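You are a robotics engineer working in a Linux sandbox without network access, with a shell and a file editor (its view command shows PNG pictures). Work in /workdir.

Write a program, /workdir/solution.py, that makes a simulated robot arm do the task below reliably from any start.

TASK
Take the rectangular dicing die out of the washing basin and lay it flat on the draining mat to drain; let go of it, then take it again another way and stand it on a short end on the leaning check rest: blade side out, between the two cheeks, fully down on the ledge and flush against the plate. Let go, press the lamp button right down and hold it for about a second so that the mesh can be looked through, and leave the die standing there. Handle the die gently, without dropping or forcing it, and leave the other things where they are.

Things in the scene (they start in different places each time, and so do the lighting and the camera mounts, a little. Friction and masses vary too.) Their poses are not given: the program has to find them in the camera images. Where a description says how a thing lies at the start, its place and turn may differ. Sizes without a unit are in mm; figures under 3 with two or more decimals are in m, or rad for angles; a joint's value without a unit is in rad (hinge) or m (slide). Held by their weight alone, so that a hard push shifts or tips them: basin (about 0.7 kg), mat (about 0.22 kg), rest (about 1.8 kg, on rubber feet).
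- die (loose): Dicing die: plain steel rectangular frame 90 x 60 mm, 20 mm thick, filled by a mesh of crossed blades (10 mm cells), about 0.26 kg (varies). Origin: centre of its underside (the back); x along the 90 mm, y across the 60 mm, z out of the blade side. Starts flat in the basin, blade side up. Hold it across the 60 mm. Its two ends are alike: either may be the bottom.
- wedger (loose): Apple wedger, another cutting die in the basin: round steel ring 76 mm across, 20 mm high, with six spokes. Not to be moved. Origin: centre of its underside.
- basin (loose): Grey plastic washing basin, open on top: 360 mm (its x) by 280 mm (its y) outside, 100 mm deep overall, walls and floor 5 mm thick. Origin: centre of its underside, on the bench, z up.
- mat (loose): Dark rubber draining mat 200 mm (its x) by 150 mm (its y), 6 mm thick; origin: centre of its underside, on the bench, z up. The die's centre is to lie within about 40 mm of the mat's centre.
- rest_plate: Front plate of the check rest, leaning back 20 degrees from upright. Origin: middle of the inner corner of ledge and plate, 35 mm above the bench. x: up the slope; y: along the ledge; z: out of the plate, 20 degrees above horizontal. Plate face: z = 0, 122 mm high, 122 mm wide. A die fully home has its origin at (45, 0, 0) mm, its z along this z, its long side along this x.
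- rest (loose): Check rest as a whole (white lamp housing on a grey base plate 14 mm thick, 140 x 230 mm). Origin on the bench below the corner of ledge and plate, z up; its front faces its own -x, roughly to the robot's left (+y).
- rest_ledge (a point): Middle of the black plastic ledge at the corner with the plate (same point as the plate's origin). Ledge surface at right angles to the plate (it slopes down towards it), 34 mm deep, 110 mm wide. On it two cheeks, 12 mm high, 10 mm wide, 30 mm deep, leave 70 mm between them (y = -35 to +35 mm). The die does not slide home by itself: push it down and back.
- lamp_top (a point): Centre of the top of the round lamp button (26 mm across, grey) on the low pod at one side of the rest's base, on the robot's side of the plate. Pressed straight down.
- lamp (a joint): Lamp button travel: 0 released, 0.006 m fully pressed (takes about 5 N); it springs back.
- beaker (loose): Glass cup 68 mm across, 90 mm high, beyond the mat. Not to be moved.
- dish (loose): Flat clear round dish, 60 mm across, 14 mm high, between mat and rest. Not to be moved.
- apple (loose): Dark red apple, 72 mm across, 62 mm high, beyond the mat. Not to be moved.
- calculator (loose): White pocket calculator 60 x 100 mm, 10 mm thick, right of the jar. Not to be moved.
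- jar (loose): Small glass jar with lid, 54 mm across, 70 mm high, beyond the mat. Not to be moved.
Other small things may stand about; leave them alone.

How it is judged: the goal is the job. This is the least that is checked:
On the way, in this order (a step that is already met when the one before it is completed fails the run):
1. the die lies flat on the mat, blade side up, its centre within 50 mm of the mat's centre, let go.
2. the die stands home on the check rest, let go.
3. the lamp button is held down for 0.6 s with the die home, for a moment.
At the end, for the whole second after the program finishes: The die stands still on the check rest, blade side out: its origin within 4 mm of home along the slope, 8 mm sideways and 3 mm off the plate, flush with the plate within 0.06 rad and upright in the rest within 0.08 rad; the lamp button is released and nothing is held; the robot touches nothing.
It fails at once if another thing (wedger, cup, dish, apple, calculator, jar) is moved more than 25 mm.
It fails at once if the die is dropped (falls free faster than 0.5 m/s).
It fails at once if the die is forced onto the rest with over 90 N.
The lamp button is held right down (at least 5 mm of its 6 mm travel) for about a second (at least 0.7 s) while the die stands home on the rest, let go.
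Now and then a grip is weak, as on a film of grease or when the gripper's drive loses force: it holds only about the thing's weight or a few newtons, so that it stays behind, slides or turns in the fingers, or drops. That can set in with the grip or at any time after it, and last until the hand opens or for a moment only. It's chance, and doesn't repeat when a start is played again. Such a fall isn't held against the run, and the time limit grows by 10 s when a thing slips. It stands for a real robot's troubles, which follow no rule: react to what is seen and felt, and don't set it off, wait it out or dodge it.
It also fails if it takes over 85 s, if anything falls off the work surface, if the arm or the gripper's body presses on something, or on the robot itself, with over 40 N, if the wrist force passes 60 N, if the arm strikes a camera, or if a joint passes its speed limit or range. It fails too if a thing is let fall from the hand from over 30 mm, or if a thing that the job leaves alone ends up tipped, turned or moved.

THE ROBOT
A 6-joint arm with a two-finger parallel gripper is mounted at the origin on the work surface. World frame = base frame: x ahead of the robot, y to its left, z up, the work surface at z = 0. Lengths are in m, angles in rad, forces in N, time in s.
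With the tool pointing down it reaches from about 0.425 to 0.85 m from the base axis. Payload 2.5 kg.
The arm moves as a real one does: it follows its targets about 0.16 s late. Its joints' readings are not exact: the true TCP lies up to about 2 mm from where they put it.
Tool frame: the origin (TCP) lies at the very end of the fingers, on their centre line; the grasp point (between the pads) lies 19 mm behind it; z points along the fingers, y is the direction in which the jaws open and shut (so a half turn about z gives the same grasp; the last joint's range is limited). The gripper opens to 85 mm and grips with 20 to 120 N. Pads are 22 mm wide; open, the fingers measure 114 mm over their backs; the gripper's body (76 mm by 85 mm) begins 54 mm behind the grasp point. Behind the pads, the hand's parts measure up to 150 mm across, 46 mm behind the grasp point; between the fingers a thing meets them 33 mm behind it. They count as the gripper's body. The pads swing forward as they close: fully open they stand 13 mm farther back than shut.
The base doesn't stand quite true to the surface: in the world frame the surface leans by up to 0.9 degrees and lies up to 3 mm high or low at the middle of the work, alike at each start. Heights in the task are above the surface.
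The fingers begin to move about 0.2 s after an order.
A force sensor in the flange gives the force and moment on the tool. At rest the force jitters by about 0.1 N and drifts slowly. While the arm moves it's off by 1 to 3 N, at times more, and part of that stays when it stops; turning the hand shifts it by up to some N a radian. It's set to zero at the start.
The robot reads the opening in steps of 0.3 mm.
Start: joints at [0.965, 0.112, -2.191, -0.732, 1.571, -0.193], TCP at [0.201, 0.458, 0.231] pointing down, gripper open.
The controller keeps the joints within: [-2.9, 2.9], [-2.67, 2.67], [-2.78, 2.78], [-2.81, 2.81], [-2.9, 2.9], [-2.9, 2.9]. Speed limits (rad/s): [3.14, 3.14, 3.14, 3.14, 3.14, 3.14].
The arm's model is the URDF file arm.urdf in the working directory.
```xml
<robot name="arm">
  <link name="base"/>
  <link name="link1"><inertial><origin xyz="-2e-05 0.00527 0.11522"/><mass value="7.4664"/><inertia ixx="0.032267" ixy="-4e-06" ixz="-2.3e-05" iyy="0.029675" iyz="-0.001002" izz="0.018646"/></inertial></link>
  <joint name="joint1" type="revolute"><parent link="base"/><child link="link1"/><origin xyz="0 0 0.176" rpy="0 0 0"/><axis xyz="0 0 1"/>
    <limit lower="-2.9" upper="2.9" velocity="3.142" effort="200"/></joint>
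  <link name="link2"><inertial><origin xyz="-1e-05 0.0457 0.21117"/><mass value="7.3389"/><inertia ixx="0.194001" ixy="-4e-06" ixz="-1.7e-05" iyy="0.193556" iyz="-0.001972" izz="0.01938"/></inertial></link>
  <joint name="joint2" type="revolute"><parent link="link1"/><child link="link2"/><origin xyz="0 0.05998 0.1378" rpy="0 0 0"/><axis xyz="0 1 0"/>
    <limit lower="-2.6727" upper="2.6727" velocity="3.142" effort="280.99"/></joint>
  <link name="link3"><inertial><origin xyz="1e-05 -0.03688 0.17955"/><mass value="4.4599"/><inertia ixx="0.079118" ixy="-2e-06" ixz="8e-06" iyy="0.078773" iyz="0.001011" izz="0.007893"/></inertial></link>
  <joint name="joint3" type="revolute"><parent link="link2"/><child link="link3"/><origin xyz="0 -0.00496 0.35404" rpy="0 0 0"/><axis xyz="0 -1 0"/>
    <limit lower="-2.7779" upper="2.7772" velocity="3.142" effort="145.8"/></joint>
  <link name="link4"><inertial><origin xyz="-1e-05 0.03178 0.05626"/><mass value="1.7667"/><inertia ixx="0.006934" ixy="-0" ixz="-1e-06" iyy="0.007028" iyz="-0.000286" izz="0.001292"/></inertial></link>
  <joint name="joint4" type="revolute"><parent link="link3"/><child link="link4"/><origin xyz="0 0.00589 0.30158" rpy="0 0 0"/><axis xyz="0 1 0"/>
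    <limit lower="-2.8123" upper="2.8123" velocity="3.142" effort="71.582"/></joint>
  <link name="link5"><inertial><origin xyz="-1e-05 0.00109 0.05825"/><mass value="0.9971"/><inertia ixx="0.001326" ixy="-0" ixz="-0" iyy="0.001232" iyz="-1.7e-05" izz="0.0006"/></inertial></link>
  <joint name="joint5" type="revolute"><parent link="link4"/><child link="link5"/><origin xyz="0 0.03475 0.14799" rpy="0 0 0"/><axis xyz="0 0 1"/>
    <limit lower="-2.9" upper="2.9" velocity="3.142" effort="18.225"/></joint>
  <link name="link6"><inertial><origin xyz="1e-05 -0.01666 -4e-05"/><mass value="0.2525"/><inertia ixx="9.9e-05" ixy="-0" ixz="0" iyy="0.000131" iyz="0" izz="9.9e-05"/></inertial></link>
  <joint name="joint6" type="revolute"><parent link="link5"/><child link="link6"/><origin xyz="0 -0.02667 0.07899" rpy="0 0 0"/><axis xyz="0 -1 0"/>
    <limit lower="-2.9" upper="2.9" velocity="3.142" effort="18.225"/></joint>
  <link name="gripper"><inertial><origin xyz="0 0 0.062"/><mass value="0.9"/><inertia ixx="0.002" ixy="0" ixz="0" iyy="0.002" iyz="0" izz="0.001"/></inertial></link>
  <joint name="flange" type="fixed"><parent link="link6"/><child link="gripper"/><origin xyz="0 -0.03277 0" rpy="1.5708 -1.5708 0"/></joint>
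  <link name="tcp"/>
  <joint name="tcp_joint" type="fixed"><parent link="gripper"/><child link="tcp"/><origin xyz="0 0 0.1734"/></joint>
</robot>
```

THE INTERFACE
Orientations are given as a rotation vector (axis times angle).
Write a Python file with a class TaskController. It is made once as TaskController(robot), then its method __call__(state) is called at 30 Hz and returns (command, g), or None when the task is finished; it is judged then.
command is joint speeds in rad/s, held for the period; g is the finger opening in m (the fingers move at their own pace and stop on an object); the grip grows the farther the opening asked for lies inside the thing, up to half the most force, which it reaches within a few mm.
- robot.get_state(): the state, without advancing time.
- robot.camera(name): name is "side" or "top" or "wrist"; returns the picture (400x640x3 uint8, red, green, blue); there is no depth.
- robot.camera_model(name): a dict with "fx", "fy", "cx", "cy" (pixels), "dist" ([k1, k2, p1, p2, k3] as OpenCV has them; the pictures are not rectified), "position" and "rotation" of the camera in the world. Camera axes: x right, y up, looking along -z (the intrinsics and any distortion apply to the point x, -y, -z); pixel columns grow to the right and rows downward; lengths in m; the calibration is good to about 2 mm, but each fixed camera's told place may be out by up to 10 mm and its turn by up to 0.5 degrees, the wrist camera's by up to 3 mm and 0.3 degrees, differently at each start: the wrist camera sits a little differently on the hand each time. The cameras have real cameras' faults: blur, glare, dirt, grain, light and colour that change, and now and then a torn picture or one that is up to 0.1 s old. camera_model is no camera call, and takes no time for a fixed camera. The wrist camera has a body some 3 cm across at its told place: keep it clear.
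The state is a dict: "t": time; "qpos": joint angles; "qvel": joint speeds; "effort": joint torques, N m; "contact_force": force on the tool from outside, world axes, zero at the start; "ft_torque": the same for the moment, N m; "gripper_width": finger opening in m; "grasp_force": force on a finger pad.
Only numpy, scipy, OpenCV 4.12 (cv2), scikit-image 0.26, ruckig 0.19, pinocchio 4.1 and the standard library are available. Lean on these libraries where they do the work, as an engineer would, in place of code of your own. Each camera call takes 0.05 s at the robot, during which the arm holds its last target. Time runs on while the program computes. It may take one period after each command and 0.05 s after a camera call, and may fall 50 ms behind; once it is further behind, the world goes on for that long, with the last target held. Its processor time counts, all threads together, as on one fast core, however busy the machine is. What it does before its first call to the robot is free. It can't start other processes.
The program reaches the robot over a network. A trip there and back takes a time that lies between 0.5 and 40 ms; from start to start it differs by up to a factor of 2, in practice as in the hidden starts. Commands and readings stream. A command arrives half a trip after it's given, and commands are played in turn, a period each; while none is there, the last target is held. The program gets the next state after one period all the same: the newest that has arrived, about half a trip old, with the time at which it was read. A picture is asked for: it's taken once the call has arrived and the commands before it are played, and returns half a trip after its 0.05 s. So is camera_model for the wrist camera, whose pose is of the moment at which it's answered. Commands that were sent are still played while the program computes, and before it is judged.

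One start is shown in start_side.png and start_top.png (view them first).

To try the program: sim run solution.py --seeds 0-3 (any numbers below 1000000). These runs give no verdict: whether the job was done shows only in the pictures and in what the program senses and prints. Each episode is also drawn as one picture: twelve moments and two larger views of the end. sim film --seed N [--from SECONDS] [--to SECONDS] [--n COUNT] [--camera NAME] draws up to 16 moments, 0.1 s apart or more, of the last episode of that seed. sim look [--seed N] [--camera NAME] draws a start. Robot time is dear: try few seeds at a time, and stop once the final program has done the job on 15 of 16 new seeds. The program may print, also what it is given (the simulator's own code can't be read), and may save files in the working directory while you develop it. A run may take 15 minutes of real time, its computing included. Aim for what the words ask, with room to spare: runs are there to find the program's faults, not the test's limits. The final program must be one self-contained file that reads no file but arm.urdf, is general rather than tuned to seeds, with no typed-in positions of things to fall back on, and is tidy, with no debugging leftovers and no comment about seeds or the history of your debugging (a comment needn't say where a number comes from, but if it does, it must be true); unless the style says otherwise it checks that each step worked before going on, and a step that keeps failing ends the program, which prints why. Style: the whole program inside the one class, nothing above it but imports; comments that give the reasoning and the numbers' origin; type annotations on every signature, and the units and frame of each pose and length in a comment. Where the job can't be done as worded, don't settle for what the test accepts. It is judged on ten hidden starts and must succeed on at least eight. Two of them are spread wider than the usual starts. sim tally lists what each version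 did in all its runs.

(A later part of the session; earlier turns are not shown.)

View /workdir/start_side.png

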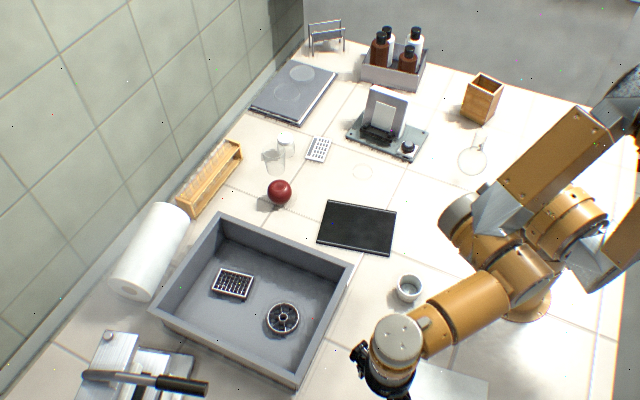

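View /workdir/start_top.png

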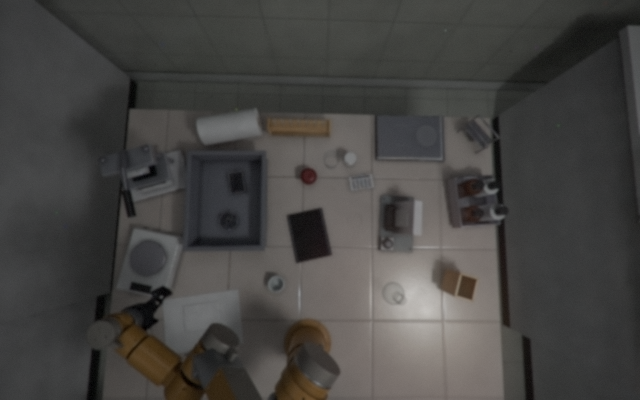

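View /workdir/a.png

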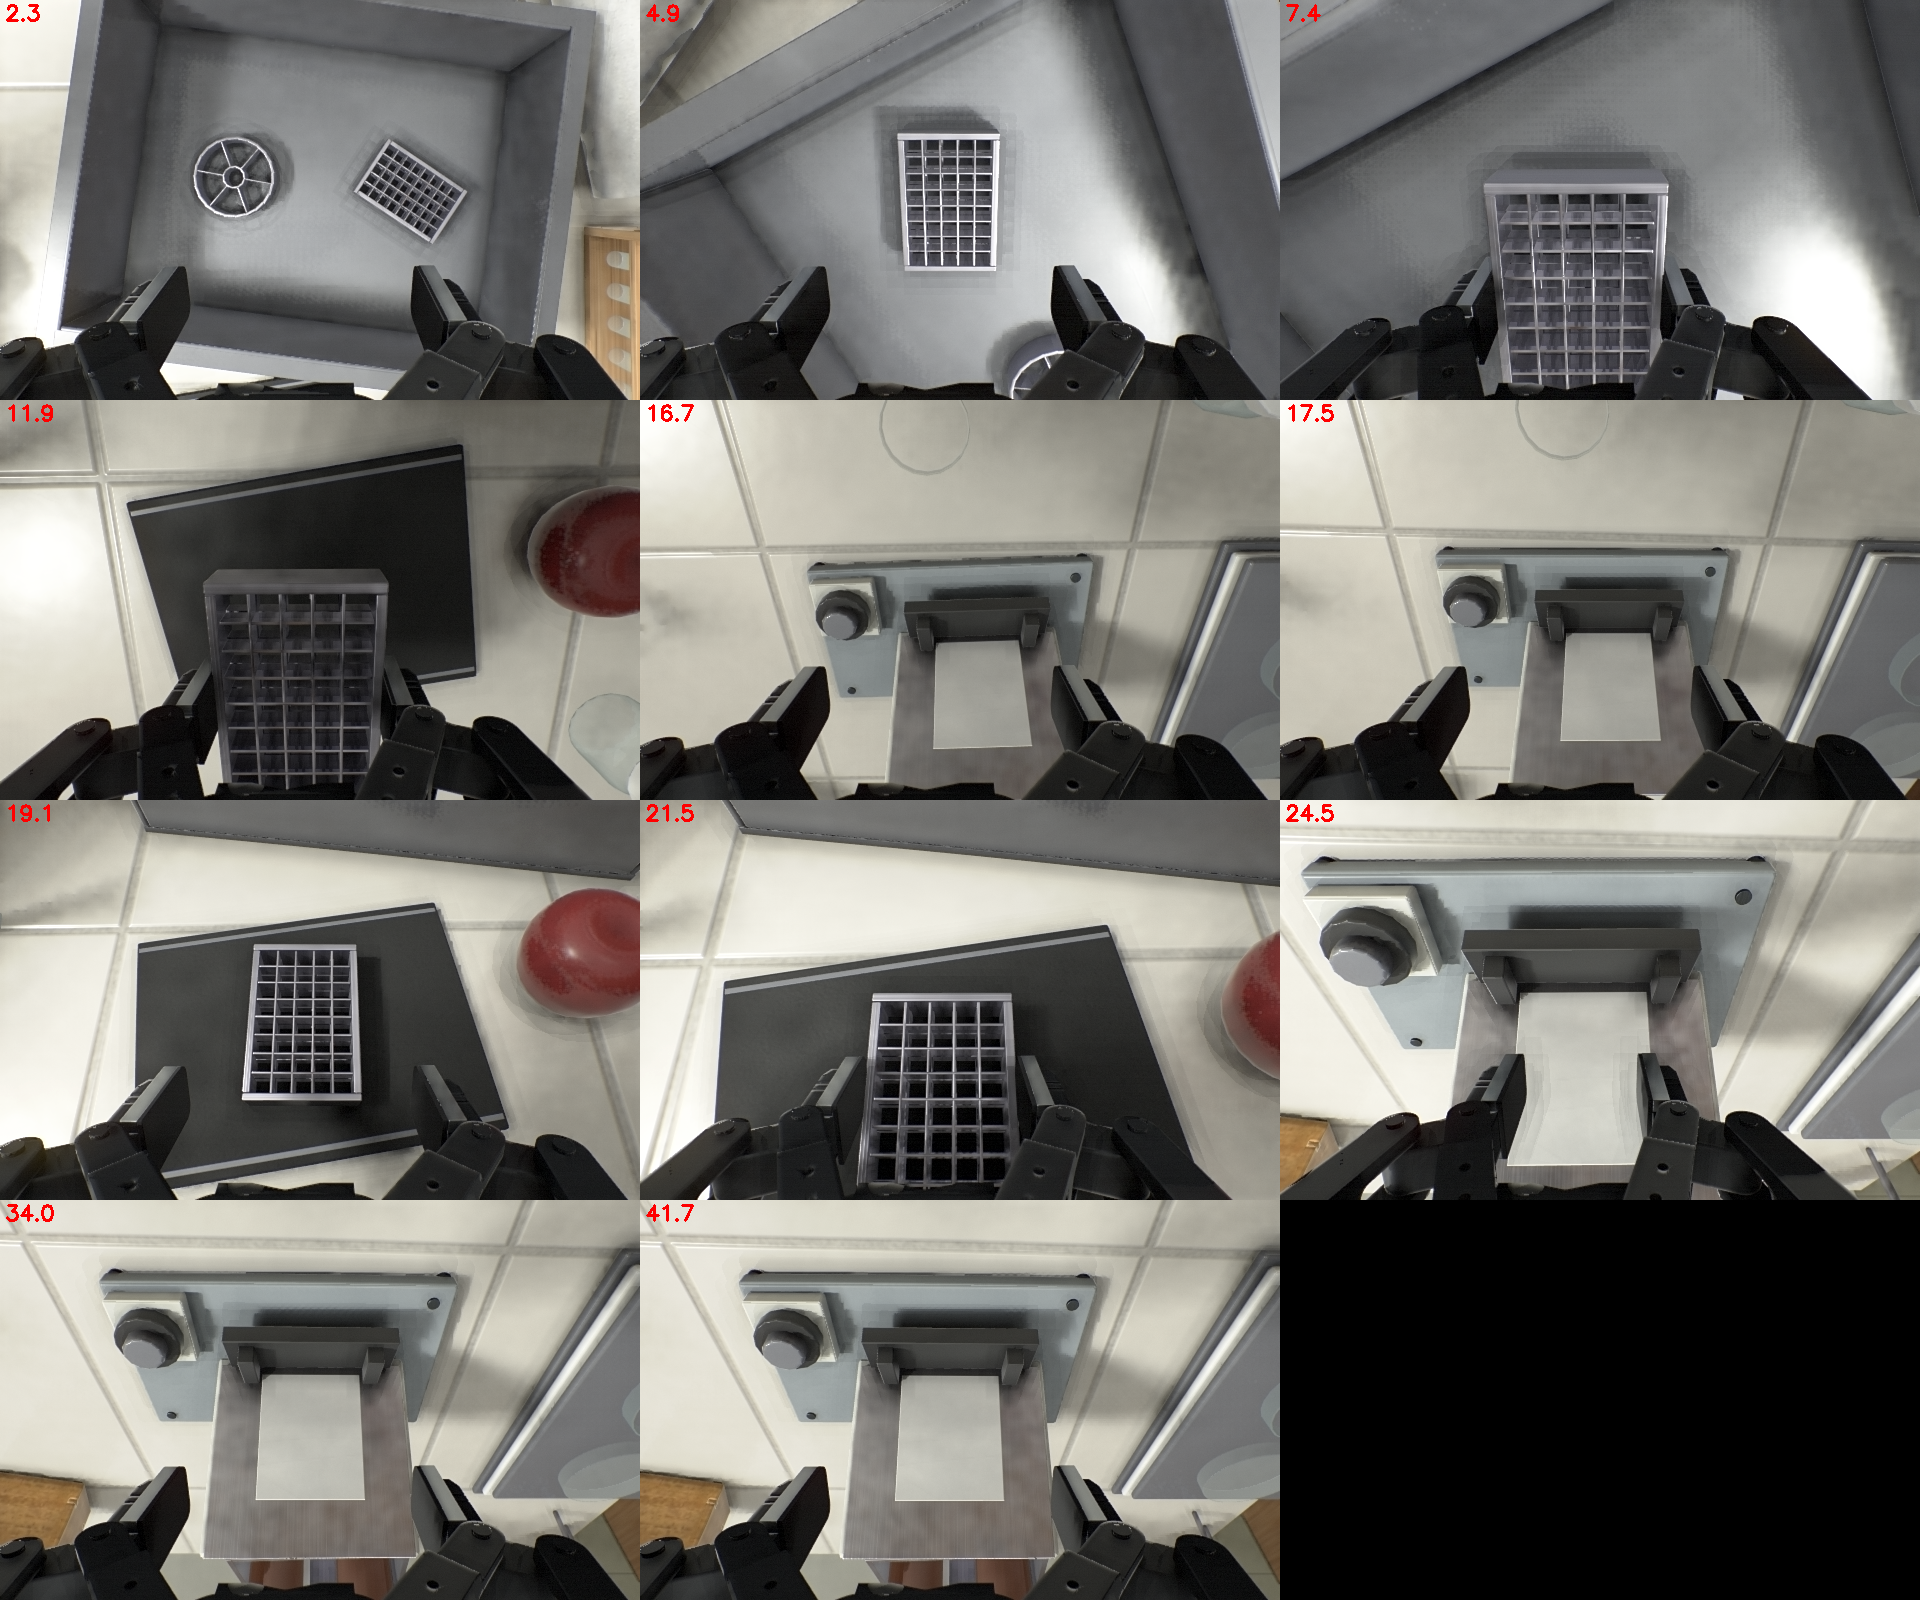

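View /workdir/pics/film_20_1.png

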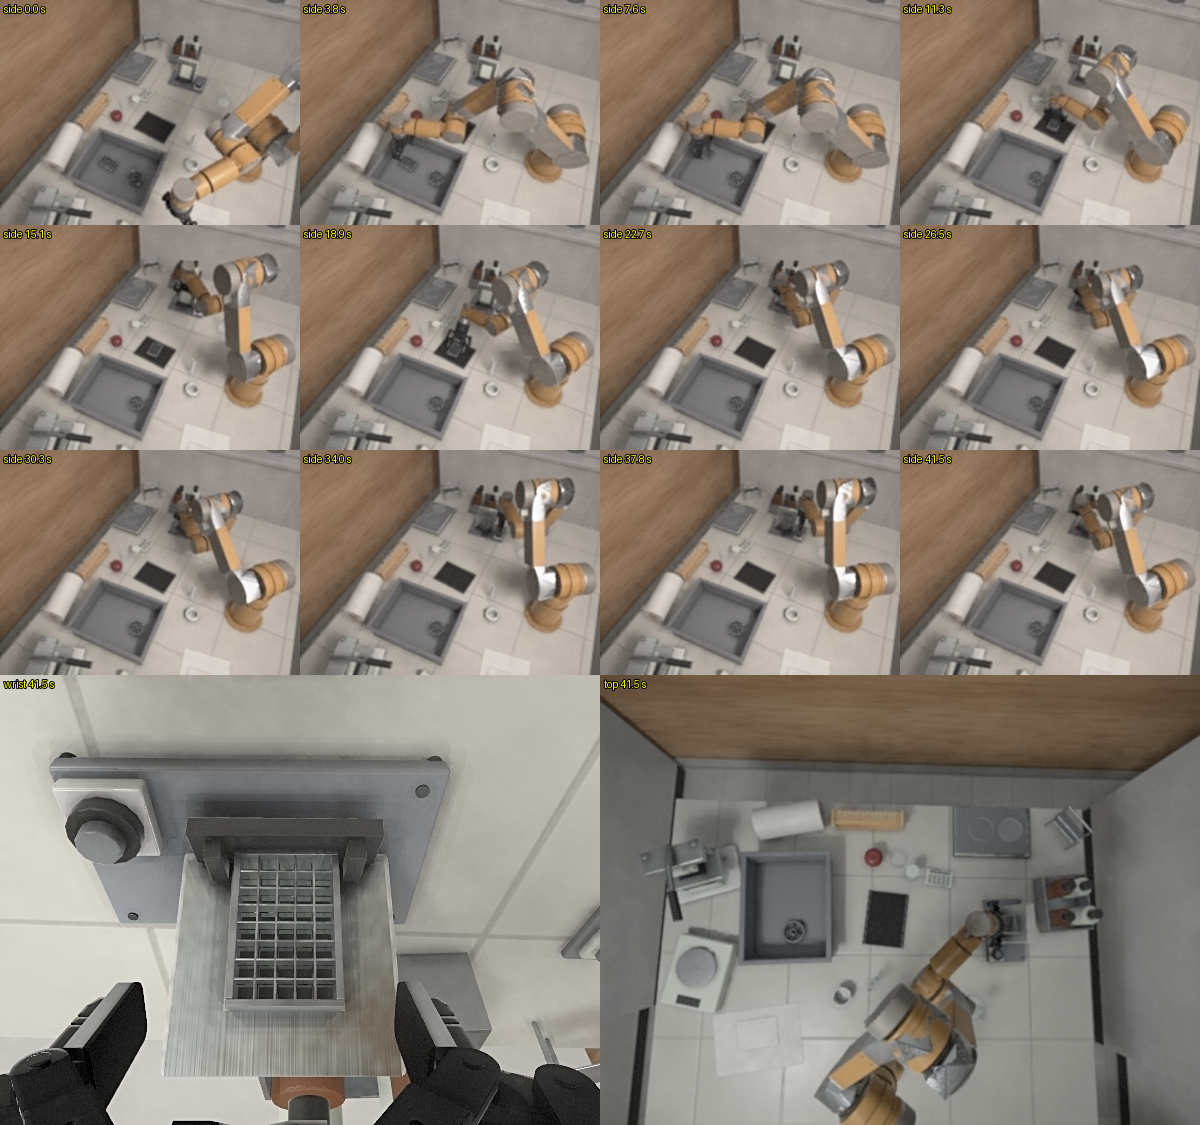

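```bash
cd /workdir; cat > off.py <<'E'
import pickle,glob,cv2,numpy as np,solution
np.set_printoptions(precision=4,suppress=True,linewidth=200)
class Fake:
    def camera(s,n): return s.p['im']
    def camera_model(s,n): return s.p['m']
c=solution.TaskController(Fake())
def view(p):
    c.robot.p=p; c.state=p['st']; c.joints=np.array(p['st']['qpos'])
    if p['n']!='wrist': return c.picture(p['n'])
    c.state=dict(c.state,qvel=np.zeros(6)); g=c.look()
    try:
        while 1: next(g)
    except StopIteration as e: return e.value
def draw(v,T,m,k=2,img=None,col=(0,0,255)):
    if img is None: img=cv2.cvtColor(cv2.resize(cv2.normalize(np.exp(v.grey),None,0,255,32).astype(np.uint8),None,fx=k,fy=k,interpolation=cv2.INTER_CUBIC),cv2.COLOR_GRAY2BGR)
    for u in c.project(v,T,m[:,:3]): cv2.circle(img,tuple(np.round(((u+.5)*k-.5)*16).astype(int)),16,col,-1,cv2.LINE_AA,4)
    return img
def runs(): 
    for f in sorted(glob.glob('d/r_*')): yield f,pickle.load(open(f,'rb'))
E
python3 - <<'E'
from off import *
ims=[]
for f,(log,pics,msgs) in list(runs())[1:4]:
    ims.append(np.vstack([cv2.resize(pics[i]['im'][130:400,200:420,::-1],None,fx=3,fy=3,interpolation=cv2.INTER_CUBIC) for i in (10,11)]))
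cv2.imwrite('a.png',np.hstack(ims))
E
```

View /workdir/a.png

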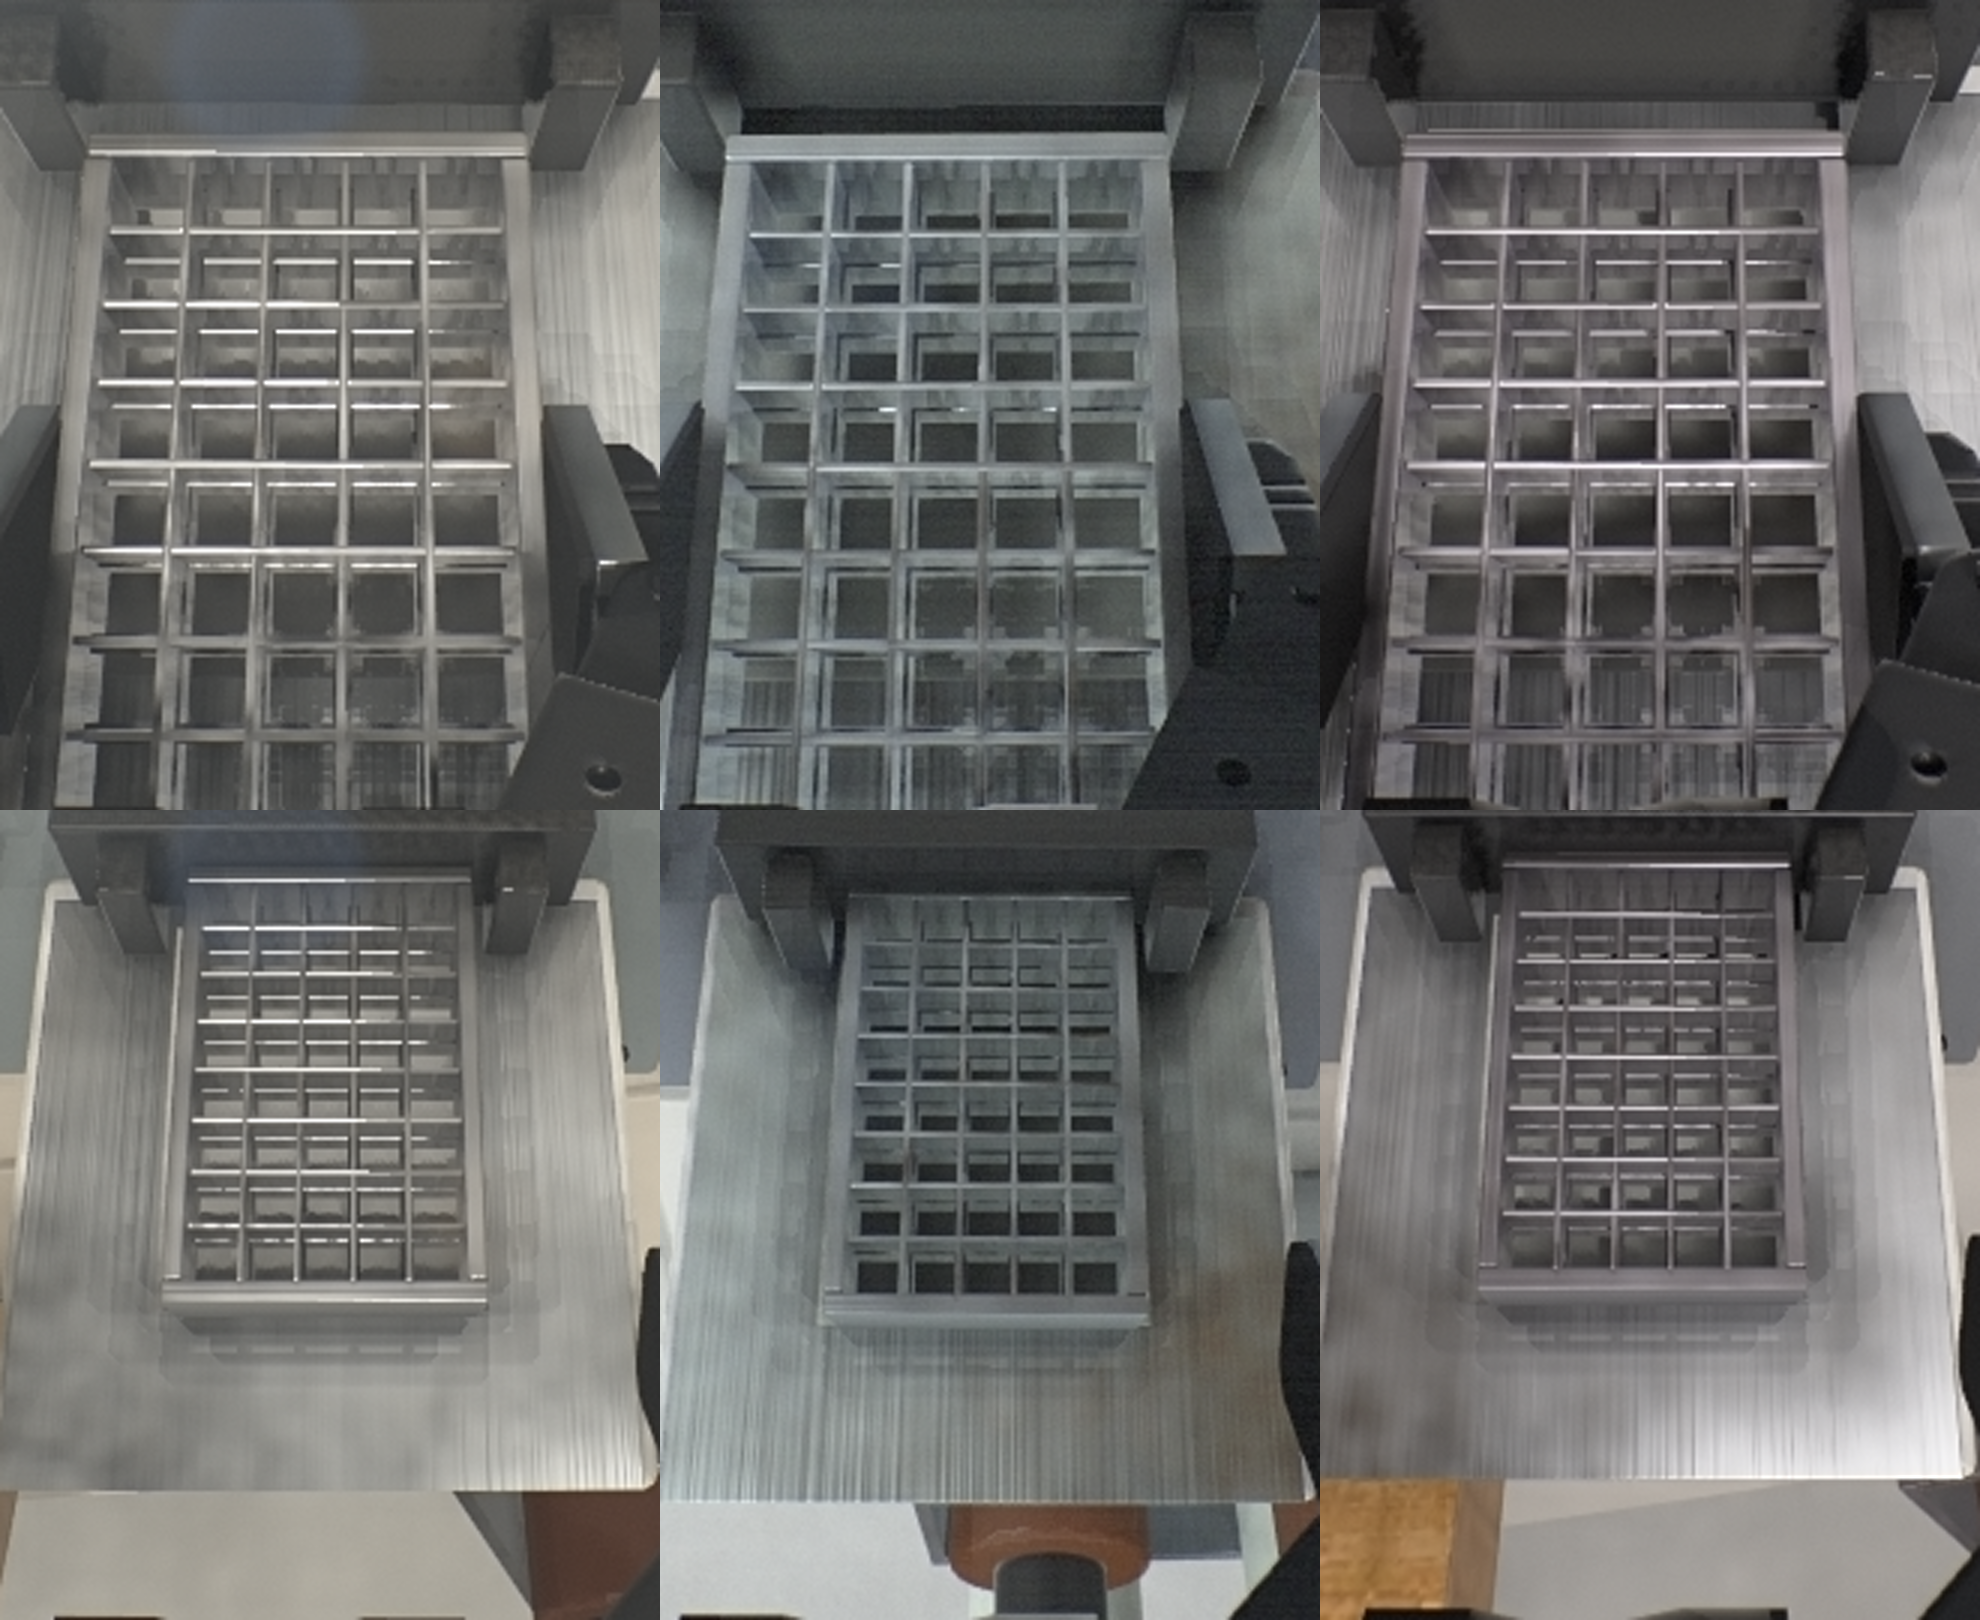

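```bash
cd /workdir; cat > cal.py <<'E'
from off import *
from scipy.optimize import least_squares
D=dict(wy=33,wx1=90.5,wx0=5,lx=-10,lz=34,ux=0,bx0=-52,by0=-135,by1=95,px0=-47,cx=-22.5,cy=-105.5,cr=20,pz=28,s1x=-40,s1y=81,s2x=75,s2y=-122,sz=15.5,tz=49,top=122,bz=1)
N=None
def model(D):
    g=type('o',(),D); line,arc=c.line,c.arc
    pl=[line((g.wx1,-30,0),(g.wx1,30,0),(-1,0,0)),line((g.wx0,-24,0),(g.wx0,24,0),(1,0,0)),line((g.lx,-52,g.lz),(g.lx,52,g.lz),(0,0,1))]
    for k in (-1,1): pl+=[line((20,k*g.wy,0),(84,k*g.wy,0),(0,-k,0)),line((g.ux,k*55,12),(g.ux,k*55,32),(0,k,0))]
    b=[line((g.bx0,-120,g.bz),(g.bx0,80,g.bz),(-1,0,0),8),line((-45,g.by0,14),(75,g.by0,14),(0,-1,0),8),line((-45,g.by1,14),(19,g.by1,14),(0,1,0),8),line((g.px0,-124,14),(g.px0,-84,14),(1,0,0)),
       arc((g.cx,g.cy,g.pz),g.cr,1,range(110,251,14)),arc((g.s1x,g.s1y,g.sz),4,1,range(0,360,45)),arc((g.s2x,g.s2y,g.sz),4,1,range(0,360,45))]
    return np.vstack([c.carry(c.plate,np.vstack(pl))]+b)
V=[];info=[]
for f,(log,pics,msgs) in list(runs())[1:]:
    for p in pics:
        if p['n']=='wrist' and ('measure_rest' in p['where'] or 'check_home' in p['where'] or 'stand_on_rest' in p['where']):
            if 'measure_rest' in p['where']: T=pics[-1]['rest']
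            v=view(p); m=model(D)
            if 'measure_rest' not in p['where']:
                if '103.89' not in f: continue
                T,_=c.search([v],m,T[:2,3],(.02,.02),.001,c.unpose(T)[3]+np.radians([-1,0,1]))
            Tv,q=c.fit(v,T,m,(.01,.01,.005,.05,.02,.02),(6,3,2)); V.append([v,Tv]); print(f,p['st']['t'],c.unpose(Tv),q)
log,pics=pickle.load(open('d/explore0.pkl','rb'))
for i in (5,6,7,8):
    v=view(dict(n='wrist',im=pics[i][1],m=pics[i][2],st=pics[i][3])); Tv,q=c.fit(v,c.pose((.4944,-.415,.002),-1.936,-.02),model(D),(.01,.01,.005,.05,.02,.02),(4,3,2)); print(c.unpose(Tv),q); V.append([v,Tv])
keys=[k for k in D if k not in('tz','top','ux')]
for it in range(3):
    m=model(D); obs=[c.measure(v,T,m,2) for v,T in V]; x0=np.array([D[k] for k in keys],float); n=len(keys)
    def res(x):
        m=model({**D,**dict(zip(keys,x0+x[:n]))}); r=[x[:n]*.3]
        for i,((v,T),(px,nr,w)) in enumerate(zip(V,obs)):
            e=x[n+6*i:n+6*i+6]; r.append(w*((c.project(v,T@c.pose(e[:3]/1e3,*e[3:]/200),m[:,:3])-px)*nr).sum(1))
        return np.concatenate(r)
    s=least_squares(res,np.zeros(n+6*len(V)),loss='soft_l1',f_scale=.3,max_nfev=15)
    D.update(zip(keys,(x0+s.x[:n]).round(1).tolist()))
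    for i,a in enumerate(V): e=s.x[n+6*i:n+6*i+6]; a[1]=a[1]@c.pose(e[:3]/1e3,*e[3:]/200)
    print(D,np.median(np.abs(s.fun)))
for v,T in V: print(c.unpose(T))
cv2.imwrite('a.png',np.vstack([np.hstack([draw(*V[i],model(D),3)[350:1150,400:1400] for i in r]) for r in ((1,5),(7,9))]))
E
python3 cal.py
```

View /workdir/a.png

```text
d/r_1799218080.50.pkl 13.9 [ 0.4688 -0.3462  0.0008 -1.7524 -0.0225 -0.001 ] 0.8444444444444444
d/r_1799218080.50.pkl 14.7083 [ 0.4688 -0.3457  0.0009 -1.7513 -0.0231 -0.0008] 0.85
d/r_1799218080.66.pkl 15.3583 [ 0.4863 -0.4365  0.0009 -1.5073 -0.0154 -0.0061] 0.85
d/r_1799218080.66.pkl 16.175 [ 0.4859 -0.4358  0.0009 -1.5076 -0.0106 -0.0077] 0.8388888888888889
d/r_1799218083.55.pkl 16.4583 [ 0.4781 -0.3289  0.0017 -1.9566 -0.0248 -0.003 ] 0.85
d/r_1799218083.55.pkl 17.275 [ 0.4782 -0.3287  0.0018 -1.9561 -0.028  -0.0025] 0.8277777777777777
d/r_1799218103.89.pkl 16.6667 [ 0.5488 -0.3399 -0.0018 -1.5265 -0.0151  0.0023] 0.6888888888888889
d/r_1799218103.89.pkl 17.475 [ 0.5488 -0.3393 -0.0016 -1.5277 -0.0124  0.0018] 0.6277777777777778
d/r_1799218103.89.pkl 24.4583 [ 0.5474 -0.3387 -0.0011 -1.5307  0.0017 -0.0069] 0.4722222222222222
d/r_1799218103.89.pkl 33.9667 [ 0.5509 -0.3481 -0.0006 -1.5366 -0.0159 -0.0018] 0.5944444444444444
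d/r_1799218103.89.pkl 41.7417 [ 0.551  -0.3482 -0.0004 -1.5364 -0.0167 -0.0007] 0.55
[ 0.494  -0.4145  0.0012 -1.9339 -0.0122 -0.0005] 0.6611111111111111
[ 0.4945 -0.4158  0.002  -1.9327 -0.021   0.0068] 0.7722222222222223
[ 0.4936 -0.4168  0.0037 -1.9338 -0.0211 -0.001 ] 0.7111111111111111
[ 0.4933 -0.4157  0.0026 -1.9306 -0.0244  0.01  ] 0.6555555555555556
{'wy': 33.4, 'wx1': 91.3, 'wx0': 6.3, 'lx': -10.1, 'lz': 33.4, 'ux': 0, 'bx0': -51.7, 'by0': -135.1, 'by1': 95.6, 'px0': -45.2, 'cx': -20.4, 'cy': -106.4, 'cr': 20.8, 'pz': 26.5, 's1x': -39.8, 's1y': 80.4, 's2x': 76.4, 's2y': -121.1, 'sz': 16.3, 'tz': 49, 'top': 122, 'bz': 0.6} 0.1967127105218328
{'wy': 33.4, 'wx1': 91.3, 'wx0': 6.2, 'lx': -10.3, 'lz': 33.2, 'ux': 0, 'bx0': -52.3, 'by0': -134.9, 'by1': 95.6, 'px0': -45.2, 'cx': -20.2, 'cy': -106.5, 'cr': 20.9, 'pz': 26.2, 's1x': -40.0, 's1y': 80.6, 's2x': 76.3, 's2y': -121.0, 'sz': 16.3, 'tz': 49, 'top': 122, 'bz': 1.6} 0.19600615716228176
{'wy': 33.4, 'wx1': 91.3, 'wx0': 6.2, 'lx': -10.4, 'lz': 33.2, 'ux': 0, 'bx0': -52.5, 'by0': -134.9, 'by1': 95.7, 'px0': -45.2, 'cx': -20.2, 'cy': -106.5, 'cr': 20.9, 'pz': 26.1, 's1x': -40.1, 's1y': 80.5, 's2x': 76.3, 's2y': -120.9, 'sz': 16.3, 'tz': 49, 'top': 122, 'bz': 2.0} 0.1926687370870024
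[ 0.4686 -0.3465 -0.001  -1.7582 -0.0114 -0.0048]
[ 0.4686 -0.346  -0.0009 -1.7578 -0.0117 -0.0053]
[ 0.4861 -0.4368 -0.0007 -1.5144 -0.0071 -0.0119]
[ 0.4857 -0.4361 -0.0006 -1.5144 -0.0046 -0.013 ]
[ 0.4778 -0.3289 -0.     -1.9627 -0.0133 -0.0078]
[ 0.4779 -0.3288 -0.0001 -1.9627 -0.0148 -0.0079]
[ 0.5484 -0.3403 -0.0037 -1.5333 -0.0038 -0.0057]
[ 0.5483 -0.3396 -0.0034 -1.535  -0.0006 -0.0061]
[ 0.547  -0.3386 -0.002  -1.539   0.0144 -0.0156]
[ 0.5505 -0.3492 -0.0025 -1.5486  0.0001 -0.0104]
[ 0.5505 -0.3489 -0.0021 -1.5485  0.0019 -0.0099]
[ 0.494  -0.4137 -0.0011 -1.9444 -0.0028 -0.0106]
[ 0.4942 -0.4163 -0.0002 -1.943  -0.0112 -0.0052]
[ 0.4936 -0.4158  0.003  -1.9492 -0.0014 -0.0145]
[ 0.4928 -0.4167 -0.0001 -1.9372 -0.0176  0.003 ]
```

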